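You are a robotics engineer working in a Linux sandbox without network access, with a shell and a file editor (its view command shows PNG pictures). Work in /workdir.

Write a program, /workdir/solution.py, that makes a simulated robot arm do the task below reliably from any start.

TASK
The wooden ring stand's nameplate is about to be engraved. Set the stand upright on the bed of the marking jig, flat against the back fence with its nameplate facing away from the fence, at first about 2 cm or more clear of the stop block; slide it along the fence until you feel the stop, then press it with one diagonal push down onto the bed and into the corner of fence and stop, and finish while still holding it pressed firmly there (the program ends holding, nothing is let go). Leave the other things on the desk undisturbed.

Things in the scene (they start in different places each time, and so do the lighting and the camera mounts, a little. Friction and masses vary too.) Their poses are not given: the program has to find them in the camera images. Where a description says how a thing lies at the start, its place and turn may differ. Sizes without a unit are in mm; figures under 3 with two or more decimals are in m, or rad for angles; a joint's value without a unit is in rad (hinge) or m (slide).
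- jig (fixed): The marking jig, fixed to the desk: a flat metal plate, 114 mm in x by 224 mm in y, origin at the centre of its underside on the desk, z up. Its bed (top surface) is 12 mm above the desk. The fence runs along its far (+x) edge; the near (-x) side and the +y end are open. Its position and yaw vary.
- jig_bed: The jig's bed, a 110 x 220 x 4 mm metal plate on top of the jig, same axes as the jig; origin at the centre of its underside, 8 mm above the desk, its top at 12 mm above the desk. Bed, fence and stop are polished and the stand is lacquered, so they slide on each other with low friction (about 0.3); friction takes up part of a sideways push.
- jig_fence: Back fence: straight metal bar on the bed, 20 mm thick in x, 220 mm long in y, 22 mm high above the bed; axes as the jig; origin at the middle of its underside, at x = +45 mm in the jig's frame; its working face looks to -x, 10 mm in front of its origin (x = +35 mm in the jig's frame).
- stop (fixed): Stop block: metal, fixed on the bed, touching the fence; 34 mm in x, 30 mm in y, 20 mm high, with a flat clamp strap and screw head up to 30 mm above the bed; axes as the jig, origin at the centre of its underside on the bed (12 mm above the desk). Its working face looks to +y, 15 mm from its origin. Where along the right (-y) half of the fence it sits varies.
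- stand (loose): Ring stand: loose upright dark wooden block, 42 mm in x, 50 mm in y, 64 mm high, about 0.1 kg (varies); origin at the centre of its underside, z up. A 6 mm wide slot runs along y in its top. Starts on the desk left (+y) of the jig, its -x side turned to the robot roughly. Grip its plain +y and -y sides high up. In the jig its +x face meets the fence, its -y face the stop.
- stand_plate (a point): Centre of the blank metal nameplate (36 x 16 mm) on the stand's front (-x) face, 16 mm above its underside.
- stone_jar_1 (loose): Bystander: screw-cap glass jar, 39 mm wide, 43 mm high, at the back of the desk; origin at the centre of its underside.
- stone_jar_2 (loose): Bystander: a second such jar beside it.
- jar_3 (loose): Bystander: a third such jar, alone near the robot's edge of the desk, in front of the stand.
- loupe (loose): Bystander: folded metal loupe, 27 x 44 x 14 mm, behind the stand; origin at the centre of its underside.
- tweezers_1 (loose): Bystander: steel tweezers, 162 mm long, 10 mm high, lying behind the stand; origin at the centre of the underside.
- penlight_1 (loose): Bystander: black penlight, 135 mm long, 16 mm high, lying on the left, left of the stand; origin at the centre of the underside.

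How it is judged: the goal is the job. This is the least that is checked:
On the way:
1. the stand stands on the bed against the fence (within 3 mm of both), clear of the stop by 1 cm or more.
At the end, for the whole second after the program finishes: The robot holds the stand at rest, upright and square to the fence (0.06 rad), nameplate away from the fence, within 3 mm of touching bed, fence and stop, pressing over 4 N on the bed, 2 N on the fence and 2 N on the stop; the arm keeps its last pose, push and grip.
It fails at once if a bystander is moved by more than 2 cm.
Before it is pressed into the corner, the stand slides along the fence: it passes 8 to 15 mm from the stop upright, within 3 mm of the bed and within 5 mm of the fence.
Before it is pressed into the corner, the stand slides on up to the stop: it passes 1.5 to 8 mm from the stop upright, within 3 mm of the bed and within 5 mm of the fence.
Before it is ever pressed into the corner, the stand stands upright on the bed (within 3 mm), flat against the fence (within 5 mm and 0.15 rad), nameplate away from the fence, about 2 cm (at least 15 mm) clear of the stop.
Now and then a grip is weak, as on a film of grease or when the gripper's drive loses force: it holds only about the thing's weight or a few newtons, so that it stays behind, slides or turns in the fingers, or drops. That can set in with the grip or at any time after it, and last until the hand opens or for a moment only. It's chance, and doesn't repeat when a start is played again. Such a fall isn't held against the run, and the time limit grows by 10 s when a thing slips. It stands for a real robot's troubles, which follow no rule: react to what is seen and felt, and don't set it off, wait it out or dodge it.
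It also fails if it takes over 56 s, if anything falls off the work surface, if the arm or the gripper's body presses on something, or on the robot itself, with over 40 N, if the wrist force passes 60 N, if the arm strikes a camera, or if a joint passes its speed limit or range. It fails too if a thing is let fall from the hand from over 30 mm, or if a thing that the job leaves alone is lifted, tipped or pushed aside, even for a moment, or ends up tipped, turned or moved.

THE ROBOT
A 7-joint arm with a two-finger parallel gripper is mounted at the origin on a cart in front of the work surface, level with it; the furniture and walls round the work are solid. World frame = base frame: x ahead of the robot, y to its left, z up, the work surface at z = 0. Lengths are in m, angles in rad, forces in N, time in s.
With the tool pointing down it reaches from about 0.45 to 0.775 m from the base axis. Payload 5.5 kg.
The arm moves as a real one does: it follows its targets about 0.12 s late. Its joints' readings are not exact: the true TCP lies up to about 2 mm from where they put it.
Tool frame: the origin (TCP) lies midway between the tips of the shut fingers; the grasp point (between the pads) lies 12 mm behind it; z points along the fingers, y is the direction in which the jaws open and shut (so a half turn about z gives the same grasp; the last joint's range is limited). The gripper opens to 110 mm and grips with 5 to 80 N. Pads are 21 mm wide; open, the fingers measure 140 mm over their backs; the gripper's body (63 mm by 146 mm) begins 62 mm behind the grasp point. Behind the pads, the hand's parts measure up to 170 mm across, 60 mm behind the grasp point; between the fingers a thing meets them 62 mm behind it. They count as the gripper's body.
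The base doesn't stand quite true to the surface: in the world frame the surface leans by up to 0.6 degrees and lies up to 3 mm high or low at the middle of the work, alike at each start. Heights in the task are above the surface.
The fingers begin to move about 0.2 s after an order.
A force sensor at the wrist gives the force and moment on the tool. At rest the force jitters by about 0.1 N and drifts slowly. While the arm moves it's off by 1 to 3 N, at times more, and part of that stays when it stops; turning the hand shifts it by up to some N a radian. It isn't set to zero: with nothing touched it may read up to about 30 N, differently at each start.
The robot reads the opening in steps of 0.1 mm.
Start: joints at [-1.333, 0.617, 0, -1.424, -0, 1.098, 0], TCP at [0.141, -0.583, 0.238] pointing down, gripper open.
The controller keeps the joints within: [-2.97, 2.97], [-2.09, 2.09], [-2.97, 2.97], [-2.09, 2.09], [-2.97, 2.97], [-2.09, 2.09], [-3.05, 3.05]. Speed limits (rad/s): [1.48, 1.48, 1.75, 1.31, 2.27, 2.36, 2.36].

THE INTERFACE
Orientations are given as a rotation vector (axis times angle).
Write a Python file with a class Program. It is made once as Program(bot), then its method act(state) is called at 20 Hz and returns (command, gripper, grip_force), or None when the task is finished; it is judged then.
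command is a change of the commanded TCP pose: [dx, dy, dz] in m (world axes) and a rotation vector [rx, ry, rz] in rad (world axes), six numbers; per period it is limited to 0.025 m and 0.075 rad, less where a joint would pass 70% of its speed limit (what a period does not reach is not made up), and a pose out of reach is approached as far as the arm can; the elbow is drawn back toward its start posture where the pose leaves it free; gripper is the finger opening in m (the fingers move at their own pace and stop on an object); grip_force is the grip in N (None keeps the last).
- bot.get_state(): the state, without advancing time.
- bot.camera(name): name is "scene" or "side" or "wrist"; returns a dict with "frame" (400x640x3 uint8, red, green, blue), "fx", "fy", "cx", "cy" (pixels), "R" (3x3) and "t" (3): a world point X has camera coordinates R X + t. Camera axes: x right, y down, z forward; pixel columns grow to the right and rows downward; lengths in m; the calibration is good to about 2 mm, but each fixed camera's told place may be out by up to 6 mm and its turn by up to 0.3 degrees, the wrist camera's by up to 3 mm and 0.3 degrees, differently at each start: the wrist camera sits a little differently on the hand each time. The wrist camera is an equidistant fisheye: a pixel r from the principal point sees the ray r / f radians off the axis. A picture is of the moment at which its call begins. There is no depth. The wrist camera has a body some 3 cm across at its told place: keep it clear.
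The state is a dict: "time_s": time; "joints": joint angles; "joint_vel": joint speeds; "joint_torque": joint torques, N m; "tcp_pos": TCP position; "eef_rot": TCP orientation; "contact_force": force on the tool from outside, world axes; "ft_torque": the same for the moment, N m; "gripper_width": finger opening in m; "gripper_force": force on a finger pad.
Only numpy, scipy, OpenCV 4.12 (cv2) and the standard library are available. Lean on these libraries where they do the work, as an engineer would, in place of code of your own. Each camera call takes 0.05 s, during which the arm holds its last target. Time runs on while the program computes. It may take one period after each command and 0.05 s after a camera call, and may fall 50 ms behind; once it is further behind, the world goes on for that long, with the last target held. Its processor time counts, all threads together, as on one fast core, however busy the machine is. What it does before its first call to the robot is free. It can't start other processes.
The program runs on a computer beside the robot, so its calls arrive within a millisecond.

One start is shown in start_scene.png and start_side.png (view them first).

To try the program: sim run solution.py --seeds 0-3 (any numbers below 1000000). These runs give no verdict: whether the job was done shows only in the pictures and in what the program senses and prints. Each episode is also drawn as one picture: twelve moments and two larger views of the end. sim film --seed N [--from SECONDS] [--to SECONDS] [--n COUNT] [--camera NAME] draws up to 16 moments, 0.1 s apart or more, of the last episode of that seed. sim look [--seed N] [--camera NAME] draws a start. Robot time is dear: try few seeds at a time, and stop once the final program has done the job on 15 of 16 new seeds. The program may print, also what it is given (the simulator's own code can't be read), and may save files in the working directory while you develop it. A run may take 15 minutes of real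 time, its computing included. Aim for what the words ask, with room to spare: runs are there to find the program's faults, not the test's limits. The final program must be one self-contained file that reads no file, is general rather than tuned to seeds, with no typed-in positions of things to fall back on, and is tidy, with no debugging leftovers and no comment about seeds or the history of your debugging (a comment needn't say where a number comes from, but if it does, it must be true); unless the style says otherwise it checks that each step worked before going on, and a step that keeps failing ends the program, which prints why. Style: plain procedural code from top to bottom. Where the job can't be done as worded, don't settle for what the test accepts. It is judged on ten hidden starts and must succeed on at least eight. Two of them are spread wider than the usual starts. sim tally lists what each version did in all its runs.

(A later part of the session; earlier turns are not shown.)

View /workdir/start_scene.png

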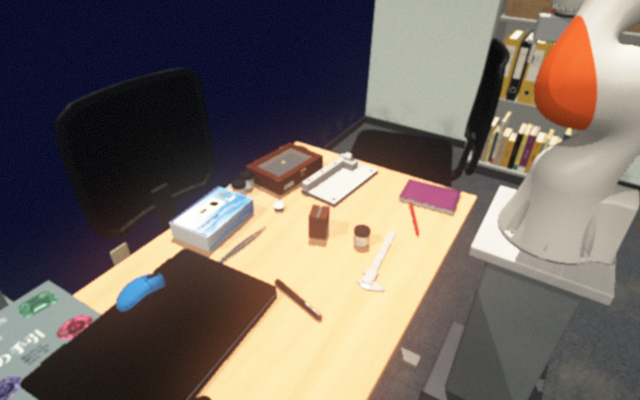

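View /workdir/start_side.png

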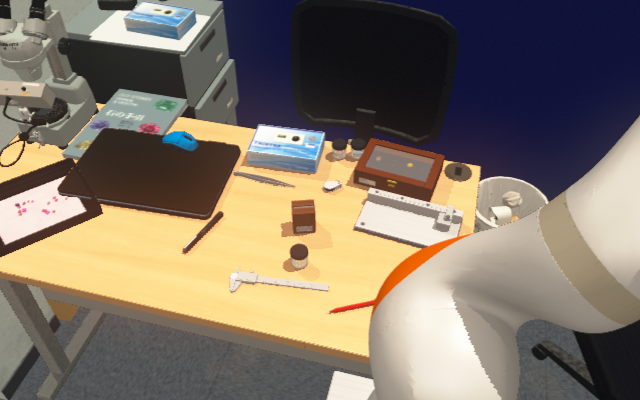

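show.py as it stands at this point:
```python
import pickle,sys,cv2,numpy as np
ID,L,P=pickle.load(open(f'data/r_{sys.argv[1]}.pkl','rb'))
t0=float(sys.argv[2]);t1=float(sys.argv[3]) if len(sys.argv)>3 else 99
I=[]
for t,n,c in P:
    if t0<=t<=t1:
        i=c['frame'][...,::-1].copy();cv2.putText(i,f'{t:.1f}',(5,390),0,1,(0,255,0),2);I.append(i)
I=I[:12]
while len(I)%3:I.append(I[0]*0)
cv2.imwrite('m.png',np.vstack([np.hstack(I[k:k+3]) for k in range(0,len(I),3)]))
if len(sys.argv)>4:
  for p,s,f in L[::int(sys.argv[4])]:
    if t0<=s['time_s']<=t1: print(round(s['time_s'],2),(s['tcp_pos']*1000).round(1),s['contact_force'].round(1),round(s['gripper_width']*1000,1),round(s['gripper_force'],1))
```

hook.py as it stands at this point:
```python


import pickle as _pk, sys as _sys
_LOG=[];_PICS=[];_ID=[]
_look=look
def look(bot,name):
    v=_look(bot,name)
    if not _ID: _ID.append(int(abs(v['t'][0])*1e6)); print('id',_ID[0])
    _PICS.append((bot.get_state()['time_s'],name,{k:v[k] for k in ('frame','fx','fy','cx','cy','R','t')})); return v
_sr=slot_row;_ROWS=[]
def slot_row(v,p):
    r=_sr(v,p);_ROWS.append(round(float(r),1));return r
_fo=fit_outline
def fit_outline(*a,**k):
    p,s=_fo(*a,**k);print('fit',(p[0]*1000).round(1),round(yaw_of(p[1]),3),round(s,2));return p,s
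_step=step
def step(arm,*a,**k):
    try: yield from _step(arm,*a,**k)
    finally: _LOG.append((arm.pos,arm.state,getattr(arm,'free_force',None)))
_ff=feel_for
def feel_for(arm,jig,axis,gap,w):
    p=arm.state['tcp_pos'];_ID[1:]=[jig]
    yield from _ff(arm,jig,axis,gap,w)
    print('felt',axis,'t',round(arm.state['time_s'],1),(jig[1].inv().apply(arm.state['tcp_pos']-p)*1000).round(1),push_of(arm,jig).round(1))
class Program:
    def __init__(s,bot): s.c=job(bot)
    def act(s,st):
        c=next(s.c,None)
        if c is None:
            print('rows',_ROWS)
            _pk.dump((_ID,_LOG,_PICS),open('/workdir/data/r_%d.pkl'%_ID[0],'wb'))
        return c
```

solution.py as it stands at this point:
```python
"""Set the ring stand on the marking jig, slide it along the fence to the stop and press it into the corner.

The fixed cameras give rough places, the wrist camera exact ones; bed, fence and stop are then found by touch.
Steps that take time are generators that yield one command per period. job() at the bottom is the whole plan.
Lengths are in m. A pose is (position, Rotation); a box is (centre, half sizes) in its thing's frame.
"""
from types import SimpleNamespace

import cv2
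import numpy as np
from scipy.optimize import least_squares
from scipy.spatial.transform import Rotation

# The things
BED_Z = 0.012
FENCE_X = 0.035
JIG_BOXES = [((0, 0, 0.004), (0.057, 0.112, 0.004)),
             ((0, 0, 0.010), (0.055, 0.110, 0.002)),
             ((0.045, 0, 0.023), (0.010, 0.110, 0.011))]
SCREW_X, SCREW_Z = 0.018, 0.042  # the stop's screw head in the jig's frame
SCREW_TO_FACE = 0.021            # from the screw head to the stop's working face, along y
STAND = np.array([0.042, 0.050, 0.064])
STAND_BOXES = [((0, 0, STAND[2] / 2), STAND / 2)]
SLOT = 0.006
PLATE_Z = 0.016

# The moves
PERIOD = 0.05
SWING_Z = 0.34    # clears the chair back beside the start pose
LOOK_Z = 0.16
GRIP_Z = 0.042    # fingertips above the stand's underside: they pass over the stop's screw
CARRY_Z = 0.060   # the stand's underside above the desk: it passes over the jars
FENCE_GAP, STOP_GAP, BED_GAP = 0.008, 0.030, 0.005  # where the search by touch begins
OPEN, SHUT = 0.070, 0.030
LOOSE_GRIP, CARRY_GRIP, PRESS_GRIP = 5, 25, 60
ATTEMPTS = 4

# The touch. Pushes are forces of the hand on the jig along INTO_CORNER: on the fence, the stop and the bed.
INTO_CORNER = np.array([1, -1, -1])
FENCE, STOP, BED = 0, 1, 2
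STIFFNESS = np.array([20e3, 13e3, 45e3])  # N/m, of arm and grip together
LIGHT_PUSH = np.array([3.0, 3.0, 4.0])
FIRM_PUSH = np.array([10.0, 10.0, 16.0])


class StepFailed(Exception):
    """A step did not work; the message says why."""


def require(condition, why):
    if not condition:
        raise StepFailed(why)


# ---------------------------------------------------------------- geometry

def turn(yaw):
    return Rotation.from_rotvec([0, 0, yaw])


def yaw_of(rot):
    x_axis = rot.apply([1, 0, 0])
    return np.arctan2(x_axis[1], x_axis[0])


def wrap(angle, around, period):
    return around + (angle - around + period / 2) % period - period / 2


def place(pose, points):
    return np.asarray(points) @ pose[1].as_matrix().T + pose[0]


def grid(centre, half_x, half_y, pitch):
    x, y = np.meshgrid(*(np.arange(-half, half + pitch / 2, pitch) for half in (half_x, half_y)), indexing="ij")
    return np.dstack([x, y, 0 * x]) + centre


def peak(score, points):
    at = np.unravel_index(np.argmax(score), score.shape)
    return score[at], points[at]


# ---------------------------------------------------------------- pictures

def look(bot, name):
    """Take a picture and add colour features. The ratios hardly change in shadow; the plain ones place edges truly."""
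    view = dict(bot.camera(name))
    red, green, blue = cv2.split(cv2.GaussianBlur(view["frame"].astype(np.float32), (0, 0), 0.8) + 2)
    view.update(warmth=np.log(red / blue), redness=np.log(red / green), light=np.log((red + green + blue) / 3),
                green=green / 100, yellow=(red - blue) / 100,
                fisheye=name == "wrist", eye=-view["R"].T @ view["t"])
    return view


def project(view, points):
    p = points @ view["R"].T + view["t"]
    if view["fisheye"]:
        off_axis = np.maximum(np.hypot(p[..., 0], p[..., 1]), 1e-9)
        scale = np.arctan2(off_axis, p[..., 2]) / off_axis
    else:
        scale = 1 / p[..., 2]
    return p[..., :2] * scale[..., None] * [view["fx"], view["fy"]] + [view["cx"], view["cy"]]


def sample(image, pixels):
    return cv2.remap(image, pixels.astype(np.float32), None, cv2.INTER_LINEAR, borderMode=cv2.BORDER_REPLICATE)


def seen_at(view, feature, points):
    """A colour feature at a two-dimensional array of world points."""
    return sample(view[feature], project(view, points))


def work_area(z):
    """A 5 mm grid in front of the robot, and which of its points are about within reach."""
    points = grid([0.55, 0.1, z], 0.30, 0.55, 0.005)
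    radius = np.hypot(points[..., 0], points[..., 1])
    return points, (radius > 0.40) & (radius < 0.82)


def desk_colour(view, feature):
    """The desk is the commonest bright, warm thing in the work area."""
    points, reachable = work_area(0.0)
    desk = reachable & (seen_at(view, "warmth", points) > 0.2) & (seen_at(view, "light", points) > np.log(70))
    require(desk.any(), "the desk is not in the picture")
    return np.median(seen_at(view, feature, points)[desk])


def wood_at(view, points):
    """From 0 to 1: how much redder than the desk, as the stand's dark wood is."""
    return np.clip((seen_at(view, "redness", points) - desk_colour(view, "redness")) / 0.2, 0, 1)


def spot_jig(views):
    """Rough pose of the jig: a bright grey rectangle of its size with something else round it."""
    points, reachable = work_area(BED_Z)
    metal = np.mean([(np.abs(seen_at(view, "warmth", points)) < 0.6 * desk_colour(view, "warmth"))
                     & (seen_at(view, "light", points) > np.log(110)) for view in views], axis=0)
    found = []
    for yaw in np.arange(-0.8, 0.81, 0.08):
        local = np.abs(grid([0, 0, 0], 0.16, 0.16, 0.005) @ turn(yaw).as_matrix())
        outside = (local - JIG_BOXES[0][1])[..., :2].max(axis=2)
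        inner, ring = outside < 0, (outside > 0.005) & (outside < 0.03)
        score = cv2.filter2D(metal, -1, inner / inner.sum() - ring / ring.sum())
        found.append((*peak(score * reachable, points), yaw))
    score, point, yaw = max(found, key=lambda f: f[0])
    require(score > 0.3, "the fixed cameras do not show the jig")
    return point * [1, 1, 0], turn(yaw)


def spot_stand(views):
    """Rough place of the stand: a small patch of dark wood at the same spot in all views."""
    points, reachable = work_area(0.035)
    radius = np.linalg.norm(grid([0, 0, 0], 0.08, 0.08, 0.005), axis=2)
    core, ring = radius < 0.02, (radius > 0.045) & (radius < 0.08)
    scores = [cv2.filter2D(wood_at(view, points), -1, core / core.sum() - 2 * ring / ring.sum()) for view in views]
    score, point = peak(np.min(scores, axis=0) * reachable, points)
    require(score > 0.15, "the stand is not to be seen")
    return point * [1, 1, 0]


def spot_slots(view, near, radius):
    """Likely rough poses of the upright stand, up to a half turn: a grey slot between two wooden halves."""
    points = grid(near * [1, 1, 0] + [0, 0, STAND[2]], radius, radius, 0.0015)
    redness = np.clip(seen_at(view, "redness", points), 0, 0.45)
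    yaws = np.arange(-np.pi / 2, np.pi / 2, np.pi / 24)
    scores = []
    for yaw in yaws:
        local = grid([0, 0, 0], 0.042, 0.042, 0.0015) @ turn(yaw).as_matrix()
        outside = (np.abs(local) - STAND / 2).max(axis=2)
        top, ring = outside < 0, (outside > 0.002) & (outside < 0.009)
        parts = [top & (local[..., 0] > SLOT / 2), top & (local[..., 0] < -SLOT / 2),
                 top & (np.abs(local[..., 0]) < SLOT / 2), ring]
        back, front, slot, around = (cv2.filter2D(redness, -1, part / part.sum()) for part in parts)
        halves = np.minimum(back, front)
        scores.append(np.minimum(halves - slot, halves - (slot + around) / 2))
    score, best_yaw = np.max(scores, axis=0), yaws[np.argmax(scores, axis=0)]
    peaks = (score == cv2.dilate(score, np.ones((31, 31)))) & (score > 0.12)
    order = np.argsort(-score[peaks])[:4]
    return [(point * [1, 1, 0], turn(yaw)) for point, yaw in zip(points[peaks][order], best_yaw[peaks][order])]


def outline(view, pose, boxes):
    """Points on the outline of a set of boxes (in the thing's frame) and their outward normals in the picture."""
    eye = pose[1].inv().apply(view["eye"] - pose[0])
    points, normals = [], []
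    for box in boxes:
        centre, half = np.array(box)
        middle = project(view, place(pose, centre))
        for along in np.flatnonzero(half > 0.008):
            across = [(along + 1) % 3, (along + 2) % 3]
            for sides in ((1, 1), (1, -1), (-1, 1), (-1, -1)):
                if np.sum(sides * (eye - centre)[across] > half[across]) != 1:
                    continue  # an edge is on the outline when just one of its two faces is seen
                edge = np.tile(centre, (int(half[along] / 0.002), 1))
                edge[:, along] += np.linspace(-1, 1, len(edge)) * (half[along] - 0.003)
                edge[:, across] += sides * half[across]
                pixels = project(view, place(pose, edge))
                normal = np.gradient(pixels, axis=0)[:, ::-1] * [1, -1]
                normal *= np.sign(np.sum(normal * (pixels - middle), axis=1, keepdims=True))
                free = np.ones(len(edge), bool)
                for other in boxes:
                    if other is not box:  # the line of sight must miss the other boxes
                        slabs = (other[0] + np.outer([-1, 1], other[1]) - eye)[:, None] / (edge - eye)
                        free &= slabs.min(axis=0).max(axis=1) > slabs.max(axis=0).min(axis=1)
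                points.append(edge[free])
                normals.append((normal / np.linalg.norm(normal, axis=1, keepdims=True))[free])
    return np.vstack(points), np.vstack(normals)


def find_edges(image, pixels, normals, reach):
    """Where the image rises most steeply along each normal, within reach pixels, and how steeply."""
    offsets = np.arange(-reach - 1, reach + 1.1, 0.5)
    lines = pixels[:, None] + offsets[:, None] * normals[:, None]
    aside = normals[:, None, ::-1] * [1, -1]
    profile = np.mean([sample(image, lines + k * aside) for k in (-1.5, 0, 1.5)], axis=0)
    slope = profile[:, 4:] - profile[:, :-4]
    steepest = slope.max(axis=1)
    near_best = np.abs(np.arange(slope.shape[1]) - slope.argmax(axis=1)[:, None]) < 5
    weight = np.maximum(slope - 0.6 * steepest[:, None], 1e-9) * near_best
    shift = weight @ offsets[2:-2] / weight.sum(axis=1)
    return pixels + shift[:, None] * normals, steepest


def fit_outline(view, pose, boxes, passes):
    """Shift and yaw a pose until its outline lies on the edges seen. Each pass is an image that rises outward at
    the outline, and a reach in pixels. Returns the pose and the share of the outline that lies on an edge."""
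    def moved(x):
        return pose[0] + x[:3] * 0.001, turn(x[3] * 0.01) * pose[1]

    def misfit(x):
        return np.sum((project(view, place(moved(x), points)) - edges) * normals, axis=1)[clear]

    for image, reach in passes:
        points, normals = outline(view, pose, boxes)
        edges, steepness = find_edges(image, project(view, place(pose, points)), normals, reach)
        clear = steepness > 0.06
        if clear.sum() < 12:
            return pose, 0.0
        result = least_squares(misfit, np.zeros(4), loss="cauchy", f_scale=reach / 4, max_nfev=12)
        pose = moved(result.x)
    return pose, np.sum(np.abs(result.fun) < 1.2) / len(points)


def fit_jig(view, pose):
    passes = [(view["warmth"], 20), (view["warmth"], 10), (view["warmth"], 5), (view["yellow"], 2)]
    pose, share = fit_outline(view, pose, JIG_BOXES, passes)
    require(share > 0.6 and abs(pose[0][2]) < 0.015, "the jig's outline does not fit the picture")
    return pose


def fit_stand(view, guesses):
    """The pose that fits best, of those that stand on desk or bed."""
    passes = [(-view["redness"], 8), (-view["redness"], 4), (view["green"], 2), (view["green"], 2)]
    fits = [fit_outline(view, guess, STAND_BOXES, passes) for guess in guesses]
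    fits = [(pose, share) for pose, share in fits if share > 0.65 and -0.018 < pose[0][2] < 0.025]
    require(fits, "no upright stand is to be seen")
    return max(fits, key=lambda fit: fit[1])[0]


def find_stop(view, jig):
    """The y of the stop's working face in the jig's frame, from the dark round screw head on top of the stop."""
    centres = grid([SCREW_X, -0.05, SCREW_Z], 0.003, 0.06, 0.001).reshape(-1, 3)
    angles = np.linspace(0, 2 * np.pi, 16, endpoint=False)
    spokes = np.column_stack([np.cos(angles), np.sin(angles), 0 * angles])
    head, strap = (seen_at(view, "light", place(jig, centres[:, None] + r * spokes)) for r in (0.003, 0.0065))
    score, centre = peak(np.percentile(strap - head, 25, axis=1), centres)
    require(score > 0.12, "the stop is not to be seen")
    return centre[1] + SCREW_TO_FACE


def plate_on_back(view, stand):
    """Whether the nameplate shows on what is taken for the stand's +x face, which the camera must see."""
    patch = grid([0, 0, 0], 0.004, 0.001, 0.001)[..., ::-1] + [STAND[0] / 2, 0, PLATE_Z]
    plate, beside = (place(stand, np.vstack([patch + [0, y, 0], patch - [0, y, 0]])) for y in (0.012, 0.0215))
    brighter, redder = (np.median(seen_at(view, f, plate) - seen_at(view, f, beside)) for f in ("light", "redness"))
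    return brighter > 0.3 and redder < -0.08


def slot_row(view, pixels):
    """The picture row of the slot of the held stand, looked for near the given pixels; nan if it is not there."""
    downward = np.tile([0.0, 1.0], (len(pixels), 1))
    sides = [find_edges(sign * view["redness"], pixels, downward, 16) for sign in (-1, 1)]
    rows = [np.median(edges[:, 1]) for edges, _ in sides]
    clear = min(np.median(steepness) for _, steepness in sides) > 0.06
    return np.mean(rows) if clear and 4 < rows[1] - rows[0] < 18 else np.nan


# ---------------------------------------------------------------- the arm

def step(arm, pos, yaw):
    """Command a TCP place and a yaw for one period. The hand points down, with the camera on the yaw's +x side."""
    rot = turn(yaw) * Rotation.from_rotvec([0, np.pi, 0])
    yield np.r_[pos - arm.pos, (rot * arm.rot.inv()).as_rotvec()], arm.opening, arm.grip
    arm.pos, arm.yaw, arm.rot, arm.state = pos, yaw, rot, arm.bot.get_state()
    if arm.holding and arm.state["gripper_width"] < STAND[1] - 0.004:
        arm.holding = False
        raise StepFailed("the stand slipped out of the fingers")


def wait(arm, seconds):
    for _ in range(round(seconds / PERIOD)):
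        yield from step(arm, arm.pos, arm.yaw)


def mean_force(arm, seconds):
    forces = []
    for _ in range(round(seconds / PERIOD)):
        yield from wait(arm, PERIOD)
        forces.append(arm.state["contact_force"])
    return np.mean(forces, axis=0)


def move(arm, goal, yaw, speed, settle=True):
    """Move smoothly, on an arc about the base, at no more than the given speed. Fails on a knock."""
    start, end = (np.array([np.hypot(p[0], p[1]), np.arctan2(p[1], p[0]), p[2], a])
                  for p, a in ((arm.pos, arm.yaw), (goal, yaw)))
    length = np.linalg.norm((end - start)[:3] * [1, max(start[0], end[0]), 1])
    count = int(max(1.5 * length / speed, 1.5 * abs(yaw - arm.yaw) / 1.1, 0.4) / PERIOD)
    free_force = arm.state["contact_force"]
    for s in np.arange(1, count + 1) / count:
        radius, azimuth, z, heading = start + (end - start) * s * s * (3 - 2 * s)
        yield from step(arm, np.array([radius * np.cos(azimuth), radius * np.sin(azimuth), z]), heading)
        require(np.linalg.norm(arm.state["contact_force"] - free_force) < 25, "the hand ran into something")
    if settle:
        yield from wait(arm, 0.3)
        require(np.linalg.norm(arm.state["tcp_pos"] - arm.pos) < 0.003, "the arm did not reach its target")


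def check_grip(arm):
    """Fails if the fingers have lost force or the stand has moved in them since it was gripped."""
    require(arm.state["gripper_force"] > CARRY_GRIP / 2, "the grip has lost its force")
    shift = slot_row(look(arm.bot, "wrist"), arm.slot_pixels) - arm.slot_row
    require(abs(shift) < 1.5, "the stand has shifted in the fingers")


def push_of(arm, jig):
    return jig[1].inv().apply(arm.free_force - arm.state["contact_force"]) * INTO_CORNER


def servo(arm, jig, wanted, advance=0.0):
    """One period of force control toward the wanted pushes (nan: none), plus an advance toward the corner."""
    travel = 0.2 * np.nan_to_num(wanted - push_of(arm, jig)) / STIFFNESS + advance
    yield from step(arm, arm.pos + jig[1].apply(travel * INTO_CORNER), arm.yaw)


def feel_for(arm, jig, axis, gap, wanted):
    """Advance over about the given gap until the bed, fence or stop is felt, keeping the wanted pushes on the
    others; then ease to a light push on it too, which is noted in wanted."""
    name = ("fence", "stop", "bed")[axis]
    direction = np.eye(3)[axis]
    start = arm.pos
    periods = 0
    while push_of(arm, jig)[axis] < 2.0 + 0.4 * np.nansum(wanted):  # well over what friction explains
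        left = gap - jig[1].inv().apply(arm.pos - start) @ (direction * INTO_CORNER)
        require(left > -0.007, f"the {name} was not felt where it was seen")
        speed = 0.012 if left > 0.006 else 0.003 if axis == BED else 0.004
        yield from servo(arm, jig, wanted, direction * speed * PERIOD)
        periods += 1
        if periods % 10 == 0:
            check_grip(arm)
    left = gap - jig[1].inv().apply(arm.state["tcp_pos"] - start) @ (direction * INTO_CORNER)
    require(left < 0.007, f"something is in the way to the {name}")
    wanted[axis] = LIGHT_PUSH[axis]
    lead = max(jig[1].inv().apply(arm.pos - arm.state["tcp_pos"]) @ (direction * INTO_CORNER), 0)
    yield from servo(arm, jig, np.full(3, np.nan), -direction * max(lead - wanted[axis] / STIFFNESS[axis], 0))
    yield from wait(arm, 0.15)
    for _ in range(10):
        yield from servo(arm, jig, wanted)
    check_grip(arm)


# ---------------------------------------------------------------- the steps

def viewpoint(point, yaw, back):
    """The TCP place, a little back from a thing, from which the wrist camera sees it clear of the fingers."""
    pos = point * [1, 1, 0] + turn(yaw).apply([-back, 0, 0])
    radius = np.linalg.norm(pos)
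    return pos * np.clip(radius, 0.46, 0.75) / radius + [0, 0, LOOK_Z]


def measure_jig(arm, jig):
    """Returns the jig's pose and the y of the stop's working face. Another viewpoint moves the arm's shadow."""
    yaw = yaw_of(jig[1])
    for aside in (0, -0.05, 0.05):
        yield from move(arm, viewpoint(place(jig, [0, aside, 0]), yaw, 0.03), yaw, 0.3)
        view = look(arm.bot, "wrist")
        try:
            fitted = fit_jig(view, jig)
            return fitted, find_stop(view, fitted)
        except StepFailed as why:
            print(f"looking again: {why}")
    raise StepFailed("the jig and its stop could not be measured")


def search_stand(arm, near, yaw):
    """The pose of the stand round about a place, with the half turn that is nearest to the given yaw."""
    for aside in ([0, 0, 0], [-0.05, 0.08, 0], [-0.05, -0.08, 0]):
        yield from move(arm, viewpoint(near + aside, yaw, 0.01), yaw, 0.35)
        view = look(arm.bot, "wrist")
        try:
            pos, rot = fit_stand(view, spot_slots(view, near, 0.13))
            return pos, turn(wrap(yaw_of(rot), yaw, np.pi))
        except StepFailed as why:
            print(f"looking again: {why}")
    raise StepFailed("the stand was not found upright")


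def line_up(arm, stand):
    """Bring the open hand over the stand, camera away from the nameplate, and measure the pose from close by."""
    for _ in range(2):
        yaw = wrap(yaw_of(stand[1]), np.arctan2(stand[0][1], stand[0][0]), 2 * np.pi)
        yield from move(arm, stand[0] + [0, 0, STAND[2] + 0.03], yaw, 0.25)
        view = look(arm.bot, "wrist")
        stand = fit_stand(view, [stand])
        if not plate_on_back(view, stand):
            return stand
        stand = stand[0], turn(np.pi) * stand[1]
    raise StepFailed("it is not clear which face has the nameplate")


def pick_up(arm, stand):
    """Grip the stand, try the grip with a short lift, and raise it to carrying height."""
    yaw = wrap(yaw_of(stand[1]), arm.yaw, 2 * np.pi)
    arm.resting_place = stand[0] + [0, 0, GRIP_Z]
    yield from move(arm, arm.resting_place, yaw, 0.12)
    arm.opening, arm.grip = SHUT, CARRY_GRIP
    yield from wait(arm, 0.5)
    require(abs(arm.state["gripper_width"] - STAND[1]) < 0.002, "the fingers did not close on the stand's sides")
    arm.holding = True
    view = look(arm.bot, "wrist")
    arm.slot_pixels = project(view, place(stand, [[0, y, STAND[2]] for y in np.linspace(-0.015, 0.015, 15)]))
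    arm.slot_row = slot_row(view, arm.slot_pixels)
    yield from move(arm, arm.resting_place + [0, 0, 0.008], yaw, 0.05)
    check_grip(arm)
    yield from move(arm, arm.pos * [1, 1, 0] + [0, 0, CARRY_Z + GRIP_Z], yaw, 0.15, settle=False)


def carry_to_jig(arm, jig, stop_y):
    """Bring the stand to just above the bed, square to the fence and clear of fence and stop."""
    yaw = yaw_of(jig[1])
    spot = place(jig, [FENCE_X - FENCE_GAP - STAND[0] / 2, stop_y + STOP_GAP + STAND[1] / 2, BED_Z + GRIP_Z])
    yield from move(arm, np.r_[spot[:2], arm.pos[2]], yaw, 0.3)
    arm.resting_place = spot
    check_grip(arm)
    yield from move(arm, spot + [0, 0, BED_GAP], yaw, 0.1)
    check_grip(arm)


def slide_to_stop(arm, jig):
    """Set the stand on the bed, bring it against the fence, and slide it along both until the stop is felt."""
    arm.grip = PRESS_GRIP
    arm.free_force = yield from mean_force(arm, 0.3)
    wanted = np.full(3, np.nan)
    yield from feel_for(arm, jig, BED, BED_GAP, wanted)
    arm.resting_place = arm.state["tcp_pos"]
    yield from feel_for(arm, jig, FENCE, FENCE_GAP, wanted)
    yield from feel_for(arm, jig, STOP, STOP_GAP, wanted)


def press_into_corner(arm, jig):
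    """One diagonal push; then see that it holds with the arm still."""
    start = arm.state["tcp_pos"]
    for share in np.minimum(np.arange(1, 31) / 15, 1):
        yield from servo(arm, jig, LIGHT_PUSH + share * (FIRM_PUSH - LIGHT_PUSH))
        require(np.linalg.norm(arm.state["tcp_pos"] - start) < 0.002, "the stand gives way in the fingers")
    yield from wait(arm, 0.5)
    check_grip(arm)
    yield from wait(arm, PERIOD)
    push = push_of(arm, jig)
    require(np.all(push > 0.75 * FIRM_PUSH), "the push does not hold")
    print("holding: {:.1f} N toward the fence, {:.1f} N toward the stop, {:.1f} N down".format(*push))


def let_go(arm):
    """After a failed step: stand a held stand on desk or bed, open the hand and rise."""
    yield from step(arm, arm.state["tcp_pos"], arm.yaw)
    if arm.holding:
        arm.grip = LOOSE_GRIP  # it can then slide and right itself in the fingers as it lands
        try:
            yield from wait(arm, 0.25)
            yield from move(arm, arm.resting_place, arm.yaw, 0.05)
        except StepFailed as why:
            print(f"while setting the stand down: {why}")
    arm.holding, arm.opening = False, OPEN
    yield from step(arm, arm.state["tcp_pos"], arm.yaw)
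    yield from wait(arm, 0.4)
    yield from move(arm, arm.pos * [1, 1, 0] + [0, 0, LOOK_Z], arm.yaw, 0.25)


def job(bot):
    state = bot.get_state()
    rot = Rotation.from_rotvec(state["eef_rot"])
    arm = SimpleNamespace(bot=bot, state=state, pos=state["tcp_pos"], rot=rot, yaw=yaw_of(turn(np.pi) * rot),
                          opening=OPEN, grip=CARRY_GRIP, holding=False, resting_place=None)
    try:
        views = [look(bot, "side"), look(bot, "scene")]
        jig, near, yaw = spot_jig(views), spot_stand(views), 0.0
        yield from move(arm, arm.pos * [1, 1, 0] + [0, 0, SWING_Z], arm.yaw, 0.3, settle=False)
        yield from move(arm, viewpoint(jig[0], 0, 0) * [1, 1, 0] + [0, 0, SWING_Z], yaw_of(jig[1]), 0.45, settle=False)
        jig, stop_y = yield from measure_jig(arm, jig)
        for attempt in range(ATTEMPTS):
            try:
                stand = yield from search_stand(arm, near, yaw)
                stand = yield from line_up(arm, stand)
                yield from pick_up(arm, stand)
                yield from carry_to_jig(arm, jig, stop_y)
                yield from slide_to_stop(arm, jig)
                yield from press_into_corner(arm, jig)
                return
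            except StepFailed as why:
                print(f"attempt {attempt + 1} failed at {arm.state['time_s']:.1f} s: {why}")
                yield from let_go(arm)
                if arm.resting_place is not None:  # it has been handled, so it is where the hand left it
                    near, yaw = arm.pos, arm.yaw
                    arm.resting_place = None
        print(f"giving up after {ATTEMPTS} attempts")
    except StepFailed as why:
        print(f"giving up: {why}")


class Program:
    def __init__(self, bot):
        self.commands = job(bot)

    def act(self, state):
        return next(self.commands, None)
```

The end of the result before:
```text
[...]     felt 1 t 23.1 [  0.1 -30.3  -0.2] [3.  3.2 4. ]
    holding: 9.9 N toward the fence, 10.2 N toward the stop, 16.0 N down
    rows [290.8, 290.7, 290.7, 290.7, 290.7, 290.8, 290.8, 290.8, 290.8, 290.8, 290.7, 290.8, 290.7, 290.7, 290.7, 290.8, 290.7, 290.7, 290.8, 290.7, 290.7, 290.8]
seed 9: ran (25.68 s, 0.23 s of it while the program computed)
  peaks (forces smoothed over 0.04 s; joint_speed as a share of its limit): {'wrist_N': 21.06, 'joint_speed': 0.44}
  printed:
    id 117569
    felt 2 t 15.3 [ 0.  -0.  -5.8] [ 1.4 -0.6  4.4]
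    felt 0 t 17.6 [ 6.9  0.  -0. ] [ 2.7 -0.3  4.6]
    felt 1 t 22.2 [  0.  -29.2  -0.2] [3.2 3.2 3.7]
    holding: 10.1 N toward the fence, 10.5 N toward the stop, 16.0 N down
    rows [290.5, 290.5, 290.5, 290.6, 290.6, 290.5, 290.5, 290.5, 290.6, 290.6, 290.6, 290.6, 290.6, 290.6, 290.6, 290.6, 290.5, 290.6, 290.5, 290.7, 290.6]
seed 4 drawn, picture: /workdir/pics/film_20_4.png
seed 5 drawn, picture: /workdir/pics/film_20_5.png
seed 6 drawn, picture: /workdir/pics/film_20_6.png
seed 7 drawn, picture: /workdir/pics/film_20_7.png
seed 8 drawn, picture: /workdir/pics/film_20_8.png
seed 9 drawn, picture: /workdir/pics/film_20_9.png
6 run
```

```bash
cd /workdir; cat > fault.py <<'E'
_F=dict(done=False,n=0)
_step2=step
def step(arm,pos,yaw):
    mode=MODES[_ID[0]]
    if arm.holding and not _F['done']:
        _F.setdefault('p0',arm.pos)
        d=np.linalg.norm((arm.pos-_F['p0'])[:2]); ff=getattr(arm,'free_force',None)
        F=arm.state['contact_force']-ff if ff is not None else np.zeros(3)
        go={'lift':arm.pos[2]>_F['p0'][2]+0.012,'carry':d>0.1,'carry2':d>0.16,'lower':d>0.1 and arm.pos[2]<0.075,'slide':F[0]<-2 and F[1]>1 and F[2]>3,'press':F[2]>11 and F[1]>5}[mode]
        if go or _F['n']:
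            if not _F['n']: print('FAULT',mode,arm.state['time_s'])
            _F['n']+=1; arm.opening=0.0512
            if _F['n']>(6 if mode not in('slide','press') else 200): _F['done']=True; arm.opening=SHUT
    elif _F['n']: _F['done']=True
    yield from _step2(arm,pos,yaw)
E
(cat solution.py hook.py; echo "MODES={120378:'lift',143832:'carry',134297:'lower',112360:'slide',134989:'press',117569:'carry2'}"; cat fault.py) > devf.py; sim run devf.py --seeds 4-9 | grep -v "rows"
```

```text
seed 4: ran (32.34 s, 0.34 s of it while the program computed)
  peaks (forces smoothed over 0.04 s; joint_speed as a share of its limit): {'wrist_N': 21.03, 'joint_speed': 0.42}
  printed:
    id 120378
    fit [495.   76.7  -6.7] -0.002 0.98
    fit [497.5 277.   -7. ] 0.389 1.0
    fit [497.1 276.9  -6.5] 0.388 1.0
    FAULT lift 9.4417
    attempt 1 failed at 10.0 s: the stand slipped out of the fingers
    fit [506.9 268.7  -8.4] 0.34 1.0
    fit [506.9 268.5  -7. ] 0.347 1.0
    felt 2 t 21.1 [ 0.  -0.  -6.1] [ 0.9 -0.6  4.5]
    felt 0 t 23.7 [ 7.5  0.  -0. ] [ 2.8 -0.4  4.3]
    felt 1 t 28.9 [ -0.1 -31.3  -0.2] [3.2 3.1 3.9]
    holding: 10.2 N toward the fence, 10.2 N toward the stop, 16.1 N down
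seed 5: ran (27.42 s, 1.52 s of it while the program computed)
  peaks (forces smoothed over 0.04 s; joint_speed as a share of its limit): {'wrist_N': 10.16, 'joint_speed': 0.63}
  printed:
    id 143832
    fit [524.8 125.9  -5.5] -0.111 0.98
    fit [541.6 457.8  -7.1] -0.701 1.0
    fit [540.7 456.9  -5.7] -0.695 1.0
    FAULT carry 11.8833
    attempt 1 failed at 12.4 s: the stand slipped out of the fingers
    looking again: no upright stand is to be seen
    looking again: no upright stand is to be seen
    looking again: no upright stand is to be seen
    attempt 2 failed at 16.4 s: the stand was not found upright
    looking again: no upright stand is to be seen
    looking again: no upright stand is to be seen
    looking again: no upright stand is to be seen
    attempt 3 failed at 20.5 s: the stand was not found upright
    looking again: no upright stand is to be seen
    looking again: no upright stand is to be seen
    looking again: no upright stand is to be seen
    attempt 4 failed at 24.7 s: the stand was not found upright
    giving up after 4 attempts
seed 6: ran (34.48 s, 0.33 s of it while the program computed)
  peaks (forces smoothed over 0.04 s; joint_speed as a share of its limit): {'wrist_N': 21.21, 'joint_speed': 0.45}
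  printed:
    id 134297
    fit [513.1  68.1  -2.3] -0.062 1.0
    fit [477.2 284.2  -4.1] 0.268 1.0
    fit [477.5 284.   -2.2] 0.273 0.97
    FAULT lower 11.375
    attempt 1 failed at 11.9 s: the stand has shifted in the fingers
    fit [521.5  96.1   6.6] -0.054 1.0
    fit [644.3  95.   52.2] -0.124 0.3
    fit [514.5  96.1  10. ] -0.078 0.46
    fit [521.5  95.8   7.9] -0.058 1.0
    felt 2 t 24.0 [ 0.   0.  -6.8] [ 0.8 -0.4  4.1]
    felt 0 t 26.4 [ 7.1  0.1 -0. ] [2.8 0.8 4.3]
    felt 1 t 31.0 [ -0.1 -29.6  -0.1] [3.2 3.2 3.9]
    holding: 10.1 N toward the fence, 10.6 N toward the stop, 16.1 N down
seed 7: ran (42.51 s, 0.41 s of it while the program computed)
  peaks (forces smoothed over 0.04 s; joint_speed as a share of its limit): {'wrist_N': 20.82, 'joint_speed': 0.44}
  printed:
    id 112360
    fit [511.3 132.1  -3.3] -0.136 0.98
    fit [510.4 438.1  -5. ] -0.025 1.0
    fit [510.6 438.   -3.6] -0.026 1.0
    felt 2 t 16.8 [ 0.1  0.  -6.9] [ 0.7 -0.4  4.2]
    FAULT slide 18.8667
    attempt 1 failed at 19.4 s: the grip has lost its force
    fit [530.7 173.9   5.6] -0.128 0.78
    fit [642.5 133.   76.2] -0.037 0.24
    fit [654.   32.8 -29.6] -1.278 0.2
    fit [530.9 173.6   7.3] -0.128 0.75
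    felt 2 t 31.3 [ 0.   0.  -6.3] [ 0.8 -0.2  4.2]
    felt 0 t 33.9 [ 8.   0.1 -0. ] [2.9 1.1 4.2]
    felt 1 t 39.1 [ -0.1 -31.3  -0.1] [3.2 3.2 3.6]
    holding: 10.2 N toward the fence, 10.3 N toward the stop, 15.8 N down
seed 8: ran (62.98 s, 0.78 s of it while the program computed)
  peaks (forces smoothed over 0.04 s; joint_speed as a share of its limit): {'wrist_N': 20.95, 'joint_speed': 0.49}
  printed:
    id 134989
    fit [454.3 129.8  -3. ] 0.141 1.0
    fit [423.  313.4  -5.2] -0.211 1.0
    fit [423.7 313.5  -3.7] -0.208 1.0
    felt 2 t 15.8 [ 0. -0. -7.] [ 0.5 -0.4  3.3]
    attempt 1 failed at 18.0 s: the stand has shifted in the fingers
    fit [455.5 147.    5.3] 0.143 1.0
    fit [455.5 146.9   7.2] 0.144 1.0
    felt 2 t 30.1 [ 0.  -0.  -6.8] [ 1.1 -0.3  4.1]
    felt 0 t 32.5 [ 7.1  0.1 -0. ] [2.8 0.9 4.3]
    felt 1 t 37.4 [  0.1 -30.5  -0.2] [3.1 3.2 3.8]
    FAULT press 38.1167
    attempt 2 failed at 39.5 s: the grip has lost its force
    fit [457.4 147.    5.5] 0.133 1.0
    fit [457.4 146.9   7. ] 0.136 1.0
    felt 2 t 52.2 [ 0. -0. -7.] [ 1.  -0.5  4.1]
    felt 0 t 54.7 [ 7.1  0.1 -0. ] [2.8 0.6 4.3]
    felt 1 t 59.5 [  0.1 -30.4  -0.2] [3.1 3.2 3.9]
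    holding: 9.9 N toward the fence, 10.7 N toward the stop, 16.0 N down
seed 9: ran (31.98 s, 0.33 s of it while the program computed)
  peaks (forces smoothed over 0.04 s; joint_speed as a share of its limit): {'wrist_N': 21.36, 'joint_speed': 0.44}
  printed:
    id 117569
    fit [521.  155.5  -3.3] 0.138 0.98
    fit [492.2 347.2  -4.6] -0.217 1.0
    fit [491.9 347.1  -3.2] -0.217 1.0
    attempt 1 failed at 9.3 s: the grip has lost its force
    fit [491.9 346.   -4.7] -0.216 0.97
    fit [491.8 345.8  -3.1] -0.215 0.99
    felt 2 t 21.5 [ 0.  -0.  -5.7] [ 1.  -0.6  4.1]
    felt 0 t 23.9 [ 7.  0. -0.] [2.9 0.  4.5]
    FAULT carry2 24.8833
    felt 1 t 28.5 [  0.3 -29.4  -0.2] [3.2 3.  4. ]
    holding: 10.1 N toward the fence, 10.6 N toward the stop, 16.1 N down
seed 4 drawn, picture: /workdir/pics/film_26_4.png
seed 5 drawn, picture: /workdir/pics/film_26_5.png
seed 6 drawn, picture: /workdir/pics/film_26_6.png
seed 7 drawn, picture: /workdir/pics/film_26_7.png
seed 8 drawn, picture: /workdir/pics/film_26_8.png
seed 9 drawn, picture: /workdir/pics/film_26_9.png
6 run
```

```bash
cd /workdir; python3 show.py 143832 10 18; sim film --seed 5 --from 11.6 --to 13.1 --n 16 --camera wrist
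```

View /workdir/m.png

```text
picture: /workdir/pics/part_0_5.png
```

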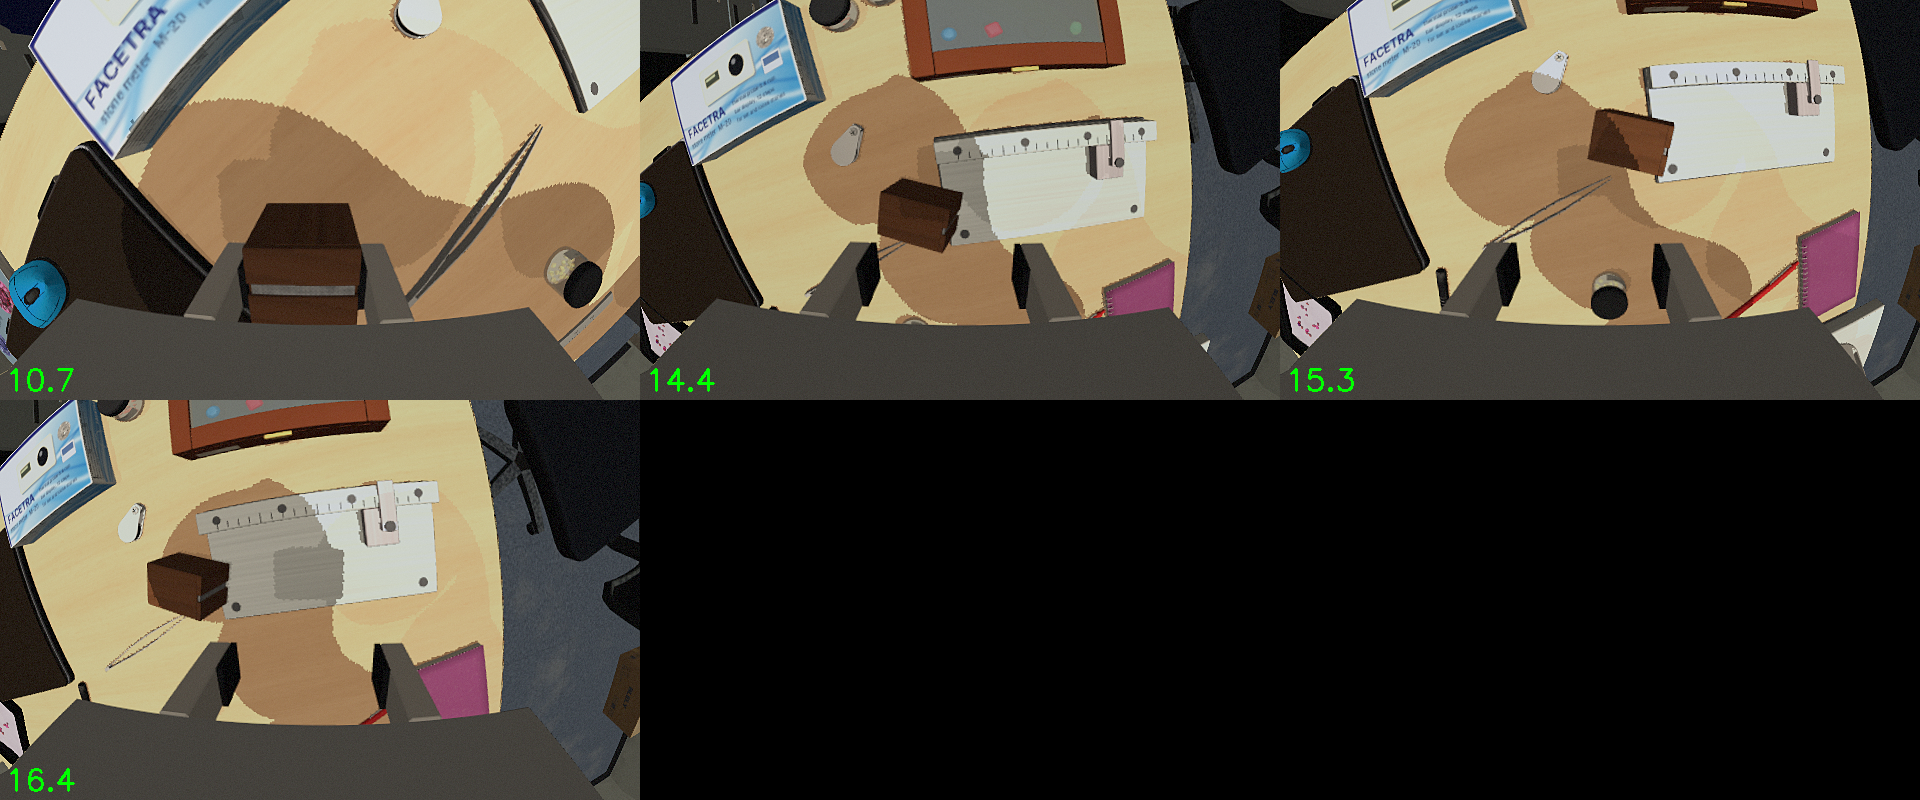

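```bash
cd /workdir; cp solution.py v1.py; python3 - <<'E'
s=open('solution.py').read()
def rep(a,b,new):
    global s
    i=s.index(a); j=s.index(b,i); s=s[:i]+new+s[j:]
def sub(a,b):
    global s
    assert a in s,a
    s=s.replace(a,b)
rep('def spot_slots','def outline(','''def best_matches(points, yaws, scores, least):
    """The places and yaws of the few best peaks in a stack of score maps, one map per yaw."""
    score, best_yaw = np.max(scores, axis=0), yaws[np.argmax(scores, axis=0)]
    peaks = (score == cv2.dilate(score, np.ones((31, 31)))) & (score > least)
    order = np.argsort(-score[peaks])[:3]
    return list(zip(points[peaks][order] * [1, 1, 0], best_yaw[peaks][order]))


def guess_upright(view, near):
    """Likely rough poses of an upright stand, up to a half turn: a grey slot between two wooden halves."""
    points = grid(near * [1, 1, 0] + [0, 0, STAND[2]], SEARCH_RADIUS, SEARCH_RADIUS, 0.0015)
    redness = np.clip(seen_at(view, "redness", points), 0, 0.45)
    yaws = np.arange(-np.pi / 2, np.pi / 2, np.pi / 24)
    scores = []
    for yaw in yaws:
        local = grid([0, 0, 0], 0.042, 0.042, 0.0015) @ turn(yaw).as_matrix()
        outside = (np.abs(local) - STAND / 2).max(axis=2)
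        top, ring = outside < 0, (outside > 0.002) & (outside < 0.009)
        parts = [top & (local[..., 0] > SLOT / 2), top & (local[..., 0] < -SLOT / 2),
                 top & (np.abs(local[..., 0]) < SLOT / 2), ring]
        back, front, slot, around = (cv2.filter2D(redness, -1, part / part.sum()) for part in parts)
        scores.append(np.minimum(back, front) - np.maximum(slot, (slot + around) / 2))
    return [(point, turn(yaw)) for point, yaw in best_matches(points, yaws, scores, 0.12)]


def guess_lying(views, near):
    """Likely rough poses of a lying stand: a dark red rectangle in all views, with either kind of side up."""
    points = grid(near * [1, 1, 0] + [0, 0, 0.048], SEARCH_RADIUS, SEARCH_RADIUS, 0.002)
    wood = np.min([np.clip(seen_at(view, "redness", points), 0, 0.4)
                   - 0.15 * np.maximum(seen_at(view, "light", points), np.log(50)) for view in views], axis=0)
    yaws = np.arange(-np.pi / 2, np.pi / 2, np.pi / 18)
    scores = []
    for yaw in yaws:
        local = grid([0, 0, 0], 0.06, 0.06, 0.002) @ turn(yaw).as_matrix()
        outside = (np.abs(local) - [STAND[2] / 2, STAND[:2].mean() / 2, 1]).max(axis=2)
        inner, ring = outside < 0, (outside > 0.002) & (outside < 0.014)
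        scores.append(cv2.filter2D(wood, -1, inner / inner.sum() - ring / ring.sum()))
    guesses = []
    for point, yaw in best_matches(points, yaws, scores, 0.08):
        for roll in (0, np.pi / 2):
            rot = Rotation.from_euler("ZYZ", [yaw, np.pi / 2, roll])
            guesses.append((point + [0, 0, 0.025] - rot.apply(STAND_BOXES[0][0]), rot))
    return guesses


''')
rep('def fit_outline','def find_stop','''def fit_outline(views, pose, boxes, passes, may_tilt=False):
    """Move a pose until its outline lies on the edges seen. A pass is a colour feature, the sign of its outward
    change at the outline, and a reach in pixels. Returns the pose and the share of the outline that is on an edge."""
    axes = np.eye(3) if may_tilt else np.eye(3)[2:]

    def moved(x):
        return pose[0] + x[:3] * 0.001, Rotation.from_rotvec(x[3:] @ axes * 0.01) * pose[1]

    def misfit(x):
        trial = moved(x)
        return np.concatenate([np.sum((project(view, place(trial, points)) - edges) * normals, axis=1)
                               for view, points, normals, edges in matches])

    for feature, sign, reach in passes:
        matches, total = [], 0
        for view in views:
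            points, normals = outline(view, pose, boxes)
            edges, steepness = find_edges(sign * view[feature], project(view, place(pose, points)), normals, reach)
            clear = steepness > 0.06
            matches.append((view, points[clear], normals[clear], edges[clear]))
            total += len(points)
        if sum(len(match[1]) for match in matches) < total / 4:
            return pose, 0.0
        result = least_squares(misfit, np.zeros(3 + len(axes)), loss="cauchy", f_scale=reach / 4, max_nfev=12)
        pose = moved(result.x)
    return pose, np.sum(np.abs(result.fun) < 1.2) / total


def fit_jig(view, pose):
    passes = [("warmth", 1, 20), ("warmth", 1, 10), ("warmth", 1, 5), ("yellow", 1, 2)]
    pose, share = fit_outline([view], pose, JIG_BOXES, passes)
    require(share > 0.6 and abs(pose[0][2]) < 0.015, "the jig's outline does not fit the picture")
    return pose


def fit_stand(views, guesses, may_tilt=False):
    """The pose that fits best, of those that come out at the height of desk or bed."""
    passes = [("redness", -1, 8), ("redness", -1, 6), ("redness", -1, 4), ("green", 1, 2), ("green", 1, 2)]
    fits = [fit_outline(views, guess, STAND_BOXES, passes, may_tilt) for guess in guesses]
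    fits = [(pose, share) for pose, share in fits if share > 0.6 and 0.01 < centre_of(pose)[2] < 0.06]
    require(fits, "the stand's outline fits nowhere in the picture")
    return max(fits, key=lambda fit: fit[1])[0]


''')
sub('''def grid(centre''','''def centre_of(stand):
    return place(stand, STAND_BOXES[0][0])


def azimuth_of(vector):
    return np.arctan2(vector[1], vector[0])


def grid(centre''')
sub('''    x_axis = rot.apply([1, 0, 0])
    return np.arctan2(x_axis[1], x_axis[0])
''','''    return azimuth_of(rot.apply([1, 0, 0]))
''')
sub('''def slot_row(''','''def slot_on_end(view, stand, z):
    """Whether the slot shows on the end face at the given z in the stand's frame, which the camera must see."""
    strip = grid([0, 0, z], 0.001, 0.018, 0.001)
    slot, left, right = (np.median(seen_at(view, "redness", place(stand, strip + [x, 0, 0]))) for x in (0, -0.012, 0.012))
    return min(left, right) - slot > 0.06


def slot_row(''')
rep('def step(','def wait(','''def step(arm, pos, yaw, tilt=0.0):
    """Command a pose for one period. The yaw is where the camera's side of the hand faces; with no tilt the hand
    points down, with a positive one it leans to the camera's side."""
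    rot = Rotation.from_euler("ZY", [yaw, np.pi + tilt])
    yield np.r_[pos - arm.pos, (rot * arm.rot.inv()).as_rotvec()], arm.opening, arm.grip
    arm.pos, arm.yaw, arm.tilt, arm.rot, arm.state = pos, yaw, tilt, rot, arm.bot.get_state()
    if arm.held_width and arm.state["gripper_width"] < arm.held_width - 0.004:
        arm.held_width = None
        raise StepFailed("the stand slipped out of the fingers")


''')
sub("yield from step(arm, arm.pos, arm.yaw)","yield from step(arm, arm.pos, arm.yaw, arm.tilt)")
rep('def move(','def check_grip','''def move(arm, goal, yaw, speed, tilt=0.0, settle=True):
    """Move smoothly, on an arc about the base, at no more than the given speed. Fails on a knock."""
    start, end = (np.array([np.hypot(p[0], p[1]), azimuth_of(p), p[2], *angles])
                  for p, *angles in ((arm.pos, arm.yaw, arm.tilt), (goal, yaw, tilt)))
    length = np.linalg.norm((end - start)[:3] * [1, max(start[0], end[0]), 1])
    seconds = 1.5 * max(length / speed, abs(yaw - arm.yaw) / 1.1, abs(tilt - arm.tilt) / 0.7)
    count = int(max(seconds, 0.4) / PERIOD)
    free_force = arm.state["contact_force"]
    for s in np.arange(1, count + 1) / count:
        radius, azimuth, z, *angles = start + (end - start) * s * s * (3 - 2 * s)
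        yield from step(arm, np.array([radius * np.cos(azimuth), radius * np.sin(azimuth), z]), *angles)
        require(np.linalg.norm(arm.state["contact_force"] - free_force) < 25, "the hand ran into something")
    if settle:
        yield from wait(arm, 0.3)
        rot = Rotation.from_rotvec(arm.state["eef_rot"])
        if np.linalg.norm(arm.state["tcp_pos"] - goal) > 0.003 or (rot * arm.rot.inv()).magnitude() > 0.01:
            arm.pos, arm.rot = arm.state["tcp_pos"], rot  # the controller has dropped what it could not reach
            raise StepFailed("the arm did not reach its target")


def close_on(arm, width):
    arm.opening, arm.grip = SHUT, CARRY_GRIP
    yield from wait(arm, 0.5)
    require(abs(arm.state["gripper_width"] - width) < 0.002, "the fingers did not close on the stand's sides")
    arm.held_width = width


''')
rep('def search_stand','def line_up','''def search_stand(arm, near, yaw):
    """The pose of the stand round about a place: upright, with the half turn nearest the given yaw, or fallen."""
    views, guesses = [], []
    for aside in ([0, 0, 0], [-0.05, 0.06, 0], [-0.05, -0.06, 0]):
        yield from move(arm, viewpoint(near + aside, yaw, 0.01), yaw, 0.35)
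        views.append(look(arm.bot, "wrist"))
        guesses = guess_upright(views[-1], near) or guesses
        try:
            pos, rot = fit_stand(views[-1:], guesses)
            return pos, turn(wrap(yaw_of(rot), yaw, np.pi))
        except StepFailed:
            print("no upright stand in this view")
    return fit_stand(views, guesses + guess_lying(views, near), may_tilt=True)


def find_top_end(arm, stand):
    """Look at one end of a lying stand; returns the pose, turned end for end if the slot says so."""
    axis = azimuth_of(stand[1].apply([0, 0, 1]))
    yaw = wrap(axis, arm.yaw, np.pi)
    yield from move(arm, centre_of(stand) + turn(yaw).apply([0.04, 0, 0.085]), yaw, 0.25)
    view = look(arm.bot, "wrist")
    stand = fit_stand([view], [stand])
    faces_top = np.cos(yaw - axis) > 0
    if slot_on_end(view, stand, STAND[2] if faces_top else 0) == faces_top:
        return stand
    return place(stand, [0, 0, STAND[2]]), stand[1] * Rotation.from_rotvec([np.pi, 0, 0])


def stand_up(arm, stand, jig, stop_y):
    """Take a fallen or leaning stand by its two steepest sides, swing it upright and leave it on the bed."""
    if abs(stand[1].apply([0, 0, 1])[2]) < 0.7:
        stand = yield from find_top_end(arm, stand)
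    axes = stand[1].as_matrix().T
    jaw_axis = np.argmin(np.abs(axes[:2, 2]))
    ahead = np.cross(axes[jaw_axis], [0, 0, 1])
    ahead *= np.copysign(1, ahead @ axes[2])
    lean = np.arctan2(ahead @ axes[2], axes[2, 2])
    yaw = wrap(azimuth_of(ahead), azimuth_of(stand[0]), 2 * np.pi)
    tilt = max(lean - MAX_TILT - 0.15, 0)  # the last bit of the lean is taken out as it lands
    grasp = place(stand, [0, 0, GRIP_Z]) + [0, 0, 0.002]
    yield from move(arm, grasp + [0, 0, 0.06], yaw, 0.25, tilt)
    yield from move(arm, grasp, yaw, 0.08, tilt)
    yield from close_on(arm, STAND[jaw_axis])
    arm.resting_place = grasp
    spot = place(jig, [-0.015, stop_y + 0.065, BED_Z + GRIP_Z])
    above = [0, 0, CARRY_Z]
    yield from move(arm, grasp * [1, 1, 0] + [0, 0, spot[2]] + above, yaw, 0.15, tilt, settle=False)
    yaw = wrap(yaw_of(jig[1]) + np.pi / 2, yaw, np.pi)  # the hand will lean along the fence, where there is room
    tilt = max(tilt - lean, -MAX_TILT)
    yield from move(arm, spot + above, yaw, 0.25, settle=False)
    arm.resting_place = spot
    yield from move(arm, spot + [0, 0, 0.02], yaw, 0.1, tilt)
    yield from let_go(arm)


''')
sub('fit_stand(view, [stand])','fit_stand([view], [stand])')
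sub("np.arctan2(stand[0][1], stand[0][0])","azimuth_of(stand[0])")
sub('''    arm.opening, arm.grip = SHUT, CARRY_GRIP
    yield from wait(arm, 0.5)
    require(abs(arm.state["gripper_width"] - STAND[1]) < 0.002, "the fingers did not close on the stand's sides")
    arm.holding = True
''','''    yield from close_on(arm, STAND[1])
''')
rep('def let_go','def job','''def let_go(arm):
    """Set a held stand down at its resting place, open the hand and rise."""
    yield from step(arm, arm.state["tcp_pos"], arm.yaw, arm.tilt)
    if arm.held_width:
        arm.grip = LOOSE_GRIP  # it can then slide and right itself in the fingers as it lands
        try:
            yield from wait(arm, 0.25)
            yield from move(arm, arm.resting_place, arm.yaw, 0.05, arm.tilt)
        except StepFailed as why:
            print(f"while setting the stand down: {why}")
    arm.held_width, arm.opening = None, OPEN
    yield from step(arm, arm.state["tcp_pos"], arm.yaw, arm.tilt)
    yield from wait(arm, 0.4)
    yield from move(arm, arm.pos * [1, 1, 0] + [0, 0, 0.12], arm.yaw, 0.25, arm.tilt, settle=False)
    yield from move(arm, arm.pos * [1, 1, 0] + [0, 0, LOOK_Z], arm.yaw, 0.25, settle=False)


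''')
sub("holding=False","tilt=0.0, held_width=None")
sub('''                stand = yield from line_up''','''                if stand[1].apply([0, 0, 1])[2] < np.cos(0.1):
                    print("the stand has fallen over or leans: standing it up")
                    yield from stand_up(arm, stand, jig, stop_y)
                    stand = yield from search_stand(arm, arm.pos, 0.0)
                stand = yield from line_up''')
sub('''OPEN, SHUT =''','''SEARCH_RADIUS = 0.13
MAX_TILT = 1.1    # rad: the hand and wrist still clear the things on the desk
OPEN, SHUT =''')
open('solution.py','w').write(s)
for f in ('fault.py','hook.py'):
    t=open(f).read().replace('arm.holding','arm.held_width').replace('def step(arm,pos,yaw)','def step(arm,pos,yaw,tilt=0.)').replace('_step2(arm,pos,yaw)','_step2(arm,pos,yaw,tilt)').replace("round(yaw_of(p[1]),3),","round(yaw_of(p[1]),3),p[1].apply([0,0,1]).round(2),")
    open(f,'w').write(t)
E
cat > t8.py <<'E'
from solution import *
import pickle,time
class B:
    def __init__(s,c): s.c=c
    def camera(s,n): return s.c
ID,L,P=pickle.load(open('data/r_143832.pkl','rb'))
V=[look(B(c),n) for t,n,c in P if 14<t<17]
near=min(L,key=lambda l:abs(l[1]['time_s']-13.5))[0]
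t=time.process_time()
G=guess_lying(V,near)
passes = [("redness", -1, 8), ("redness", -1, 6), ("redness", -1, 4), ("green", 1, 2), ("green", 1, 2)]
for g in G:
    p,s=fit_outline(V,g,STAND_BOXES,passes,True); print(centre_of(g).round(3),centre_of(p).round(3),p[1].as_matrix()[:,2].round(2),p[1].as_matrix()[2].round(2),s)
print(time.process_time()-t)
st=fit_stand(V,G,True); print([slot_on_end(V[2],st,z) for z in (0,.064)])
E
python3 t8.py
```

```text
[0.532 0.259 0.025] [0.532 0.257 0.028] [ 0.42  0.89 -0.2 ] [-0.97  0.14 -0.2 ] 0.6826923076923077
[0.532 0.259 0.025] [0.531 0.257 0.028] [ 0.41  0.89 -0.2 ] [-0.04  0.98 -0.2 ] 0.9868421052631579
[0.662 0.193 0.025] [0.669 0.195 0.019] [ 0.14  0.99 -0.07] [-1.   -0.01 -0.07] 0.4780701754385965
[0.662 0.193 0.025] [0.665 0.194 0.019] [ 0.14  0.99 -0.06] [-0.03  1.   -0.06] 0.4868421052631579
[0.644 0.097 0.025] [0.648 0.089 0.004] [ 0.08 -1.   -0.  ] [-0.96  0.29 -0.  ] 0.0
[0.644 0.097 0.025] [ 0.655  0.088 -0.008] [-0.1  -0.97 -0.24] [ 0.19  0.95 -0.24] 0.37280701754385964
0.35967644899999995
[np.True_, np.False_]
```

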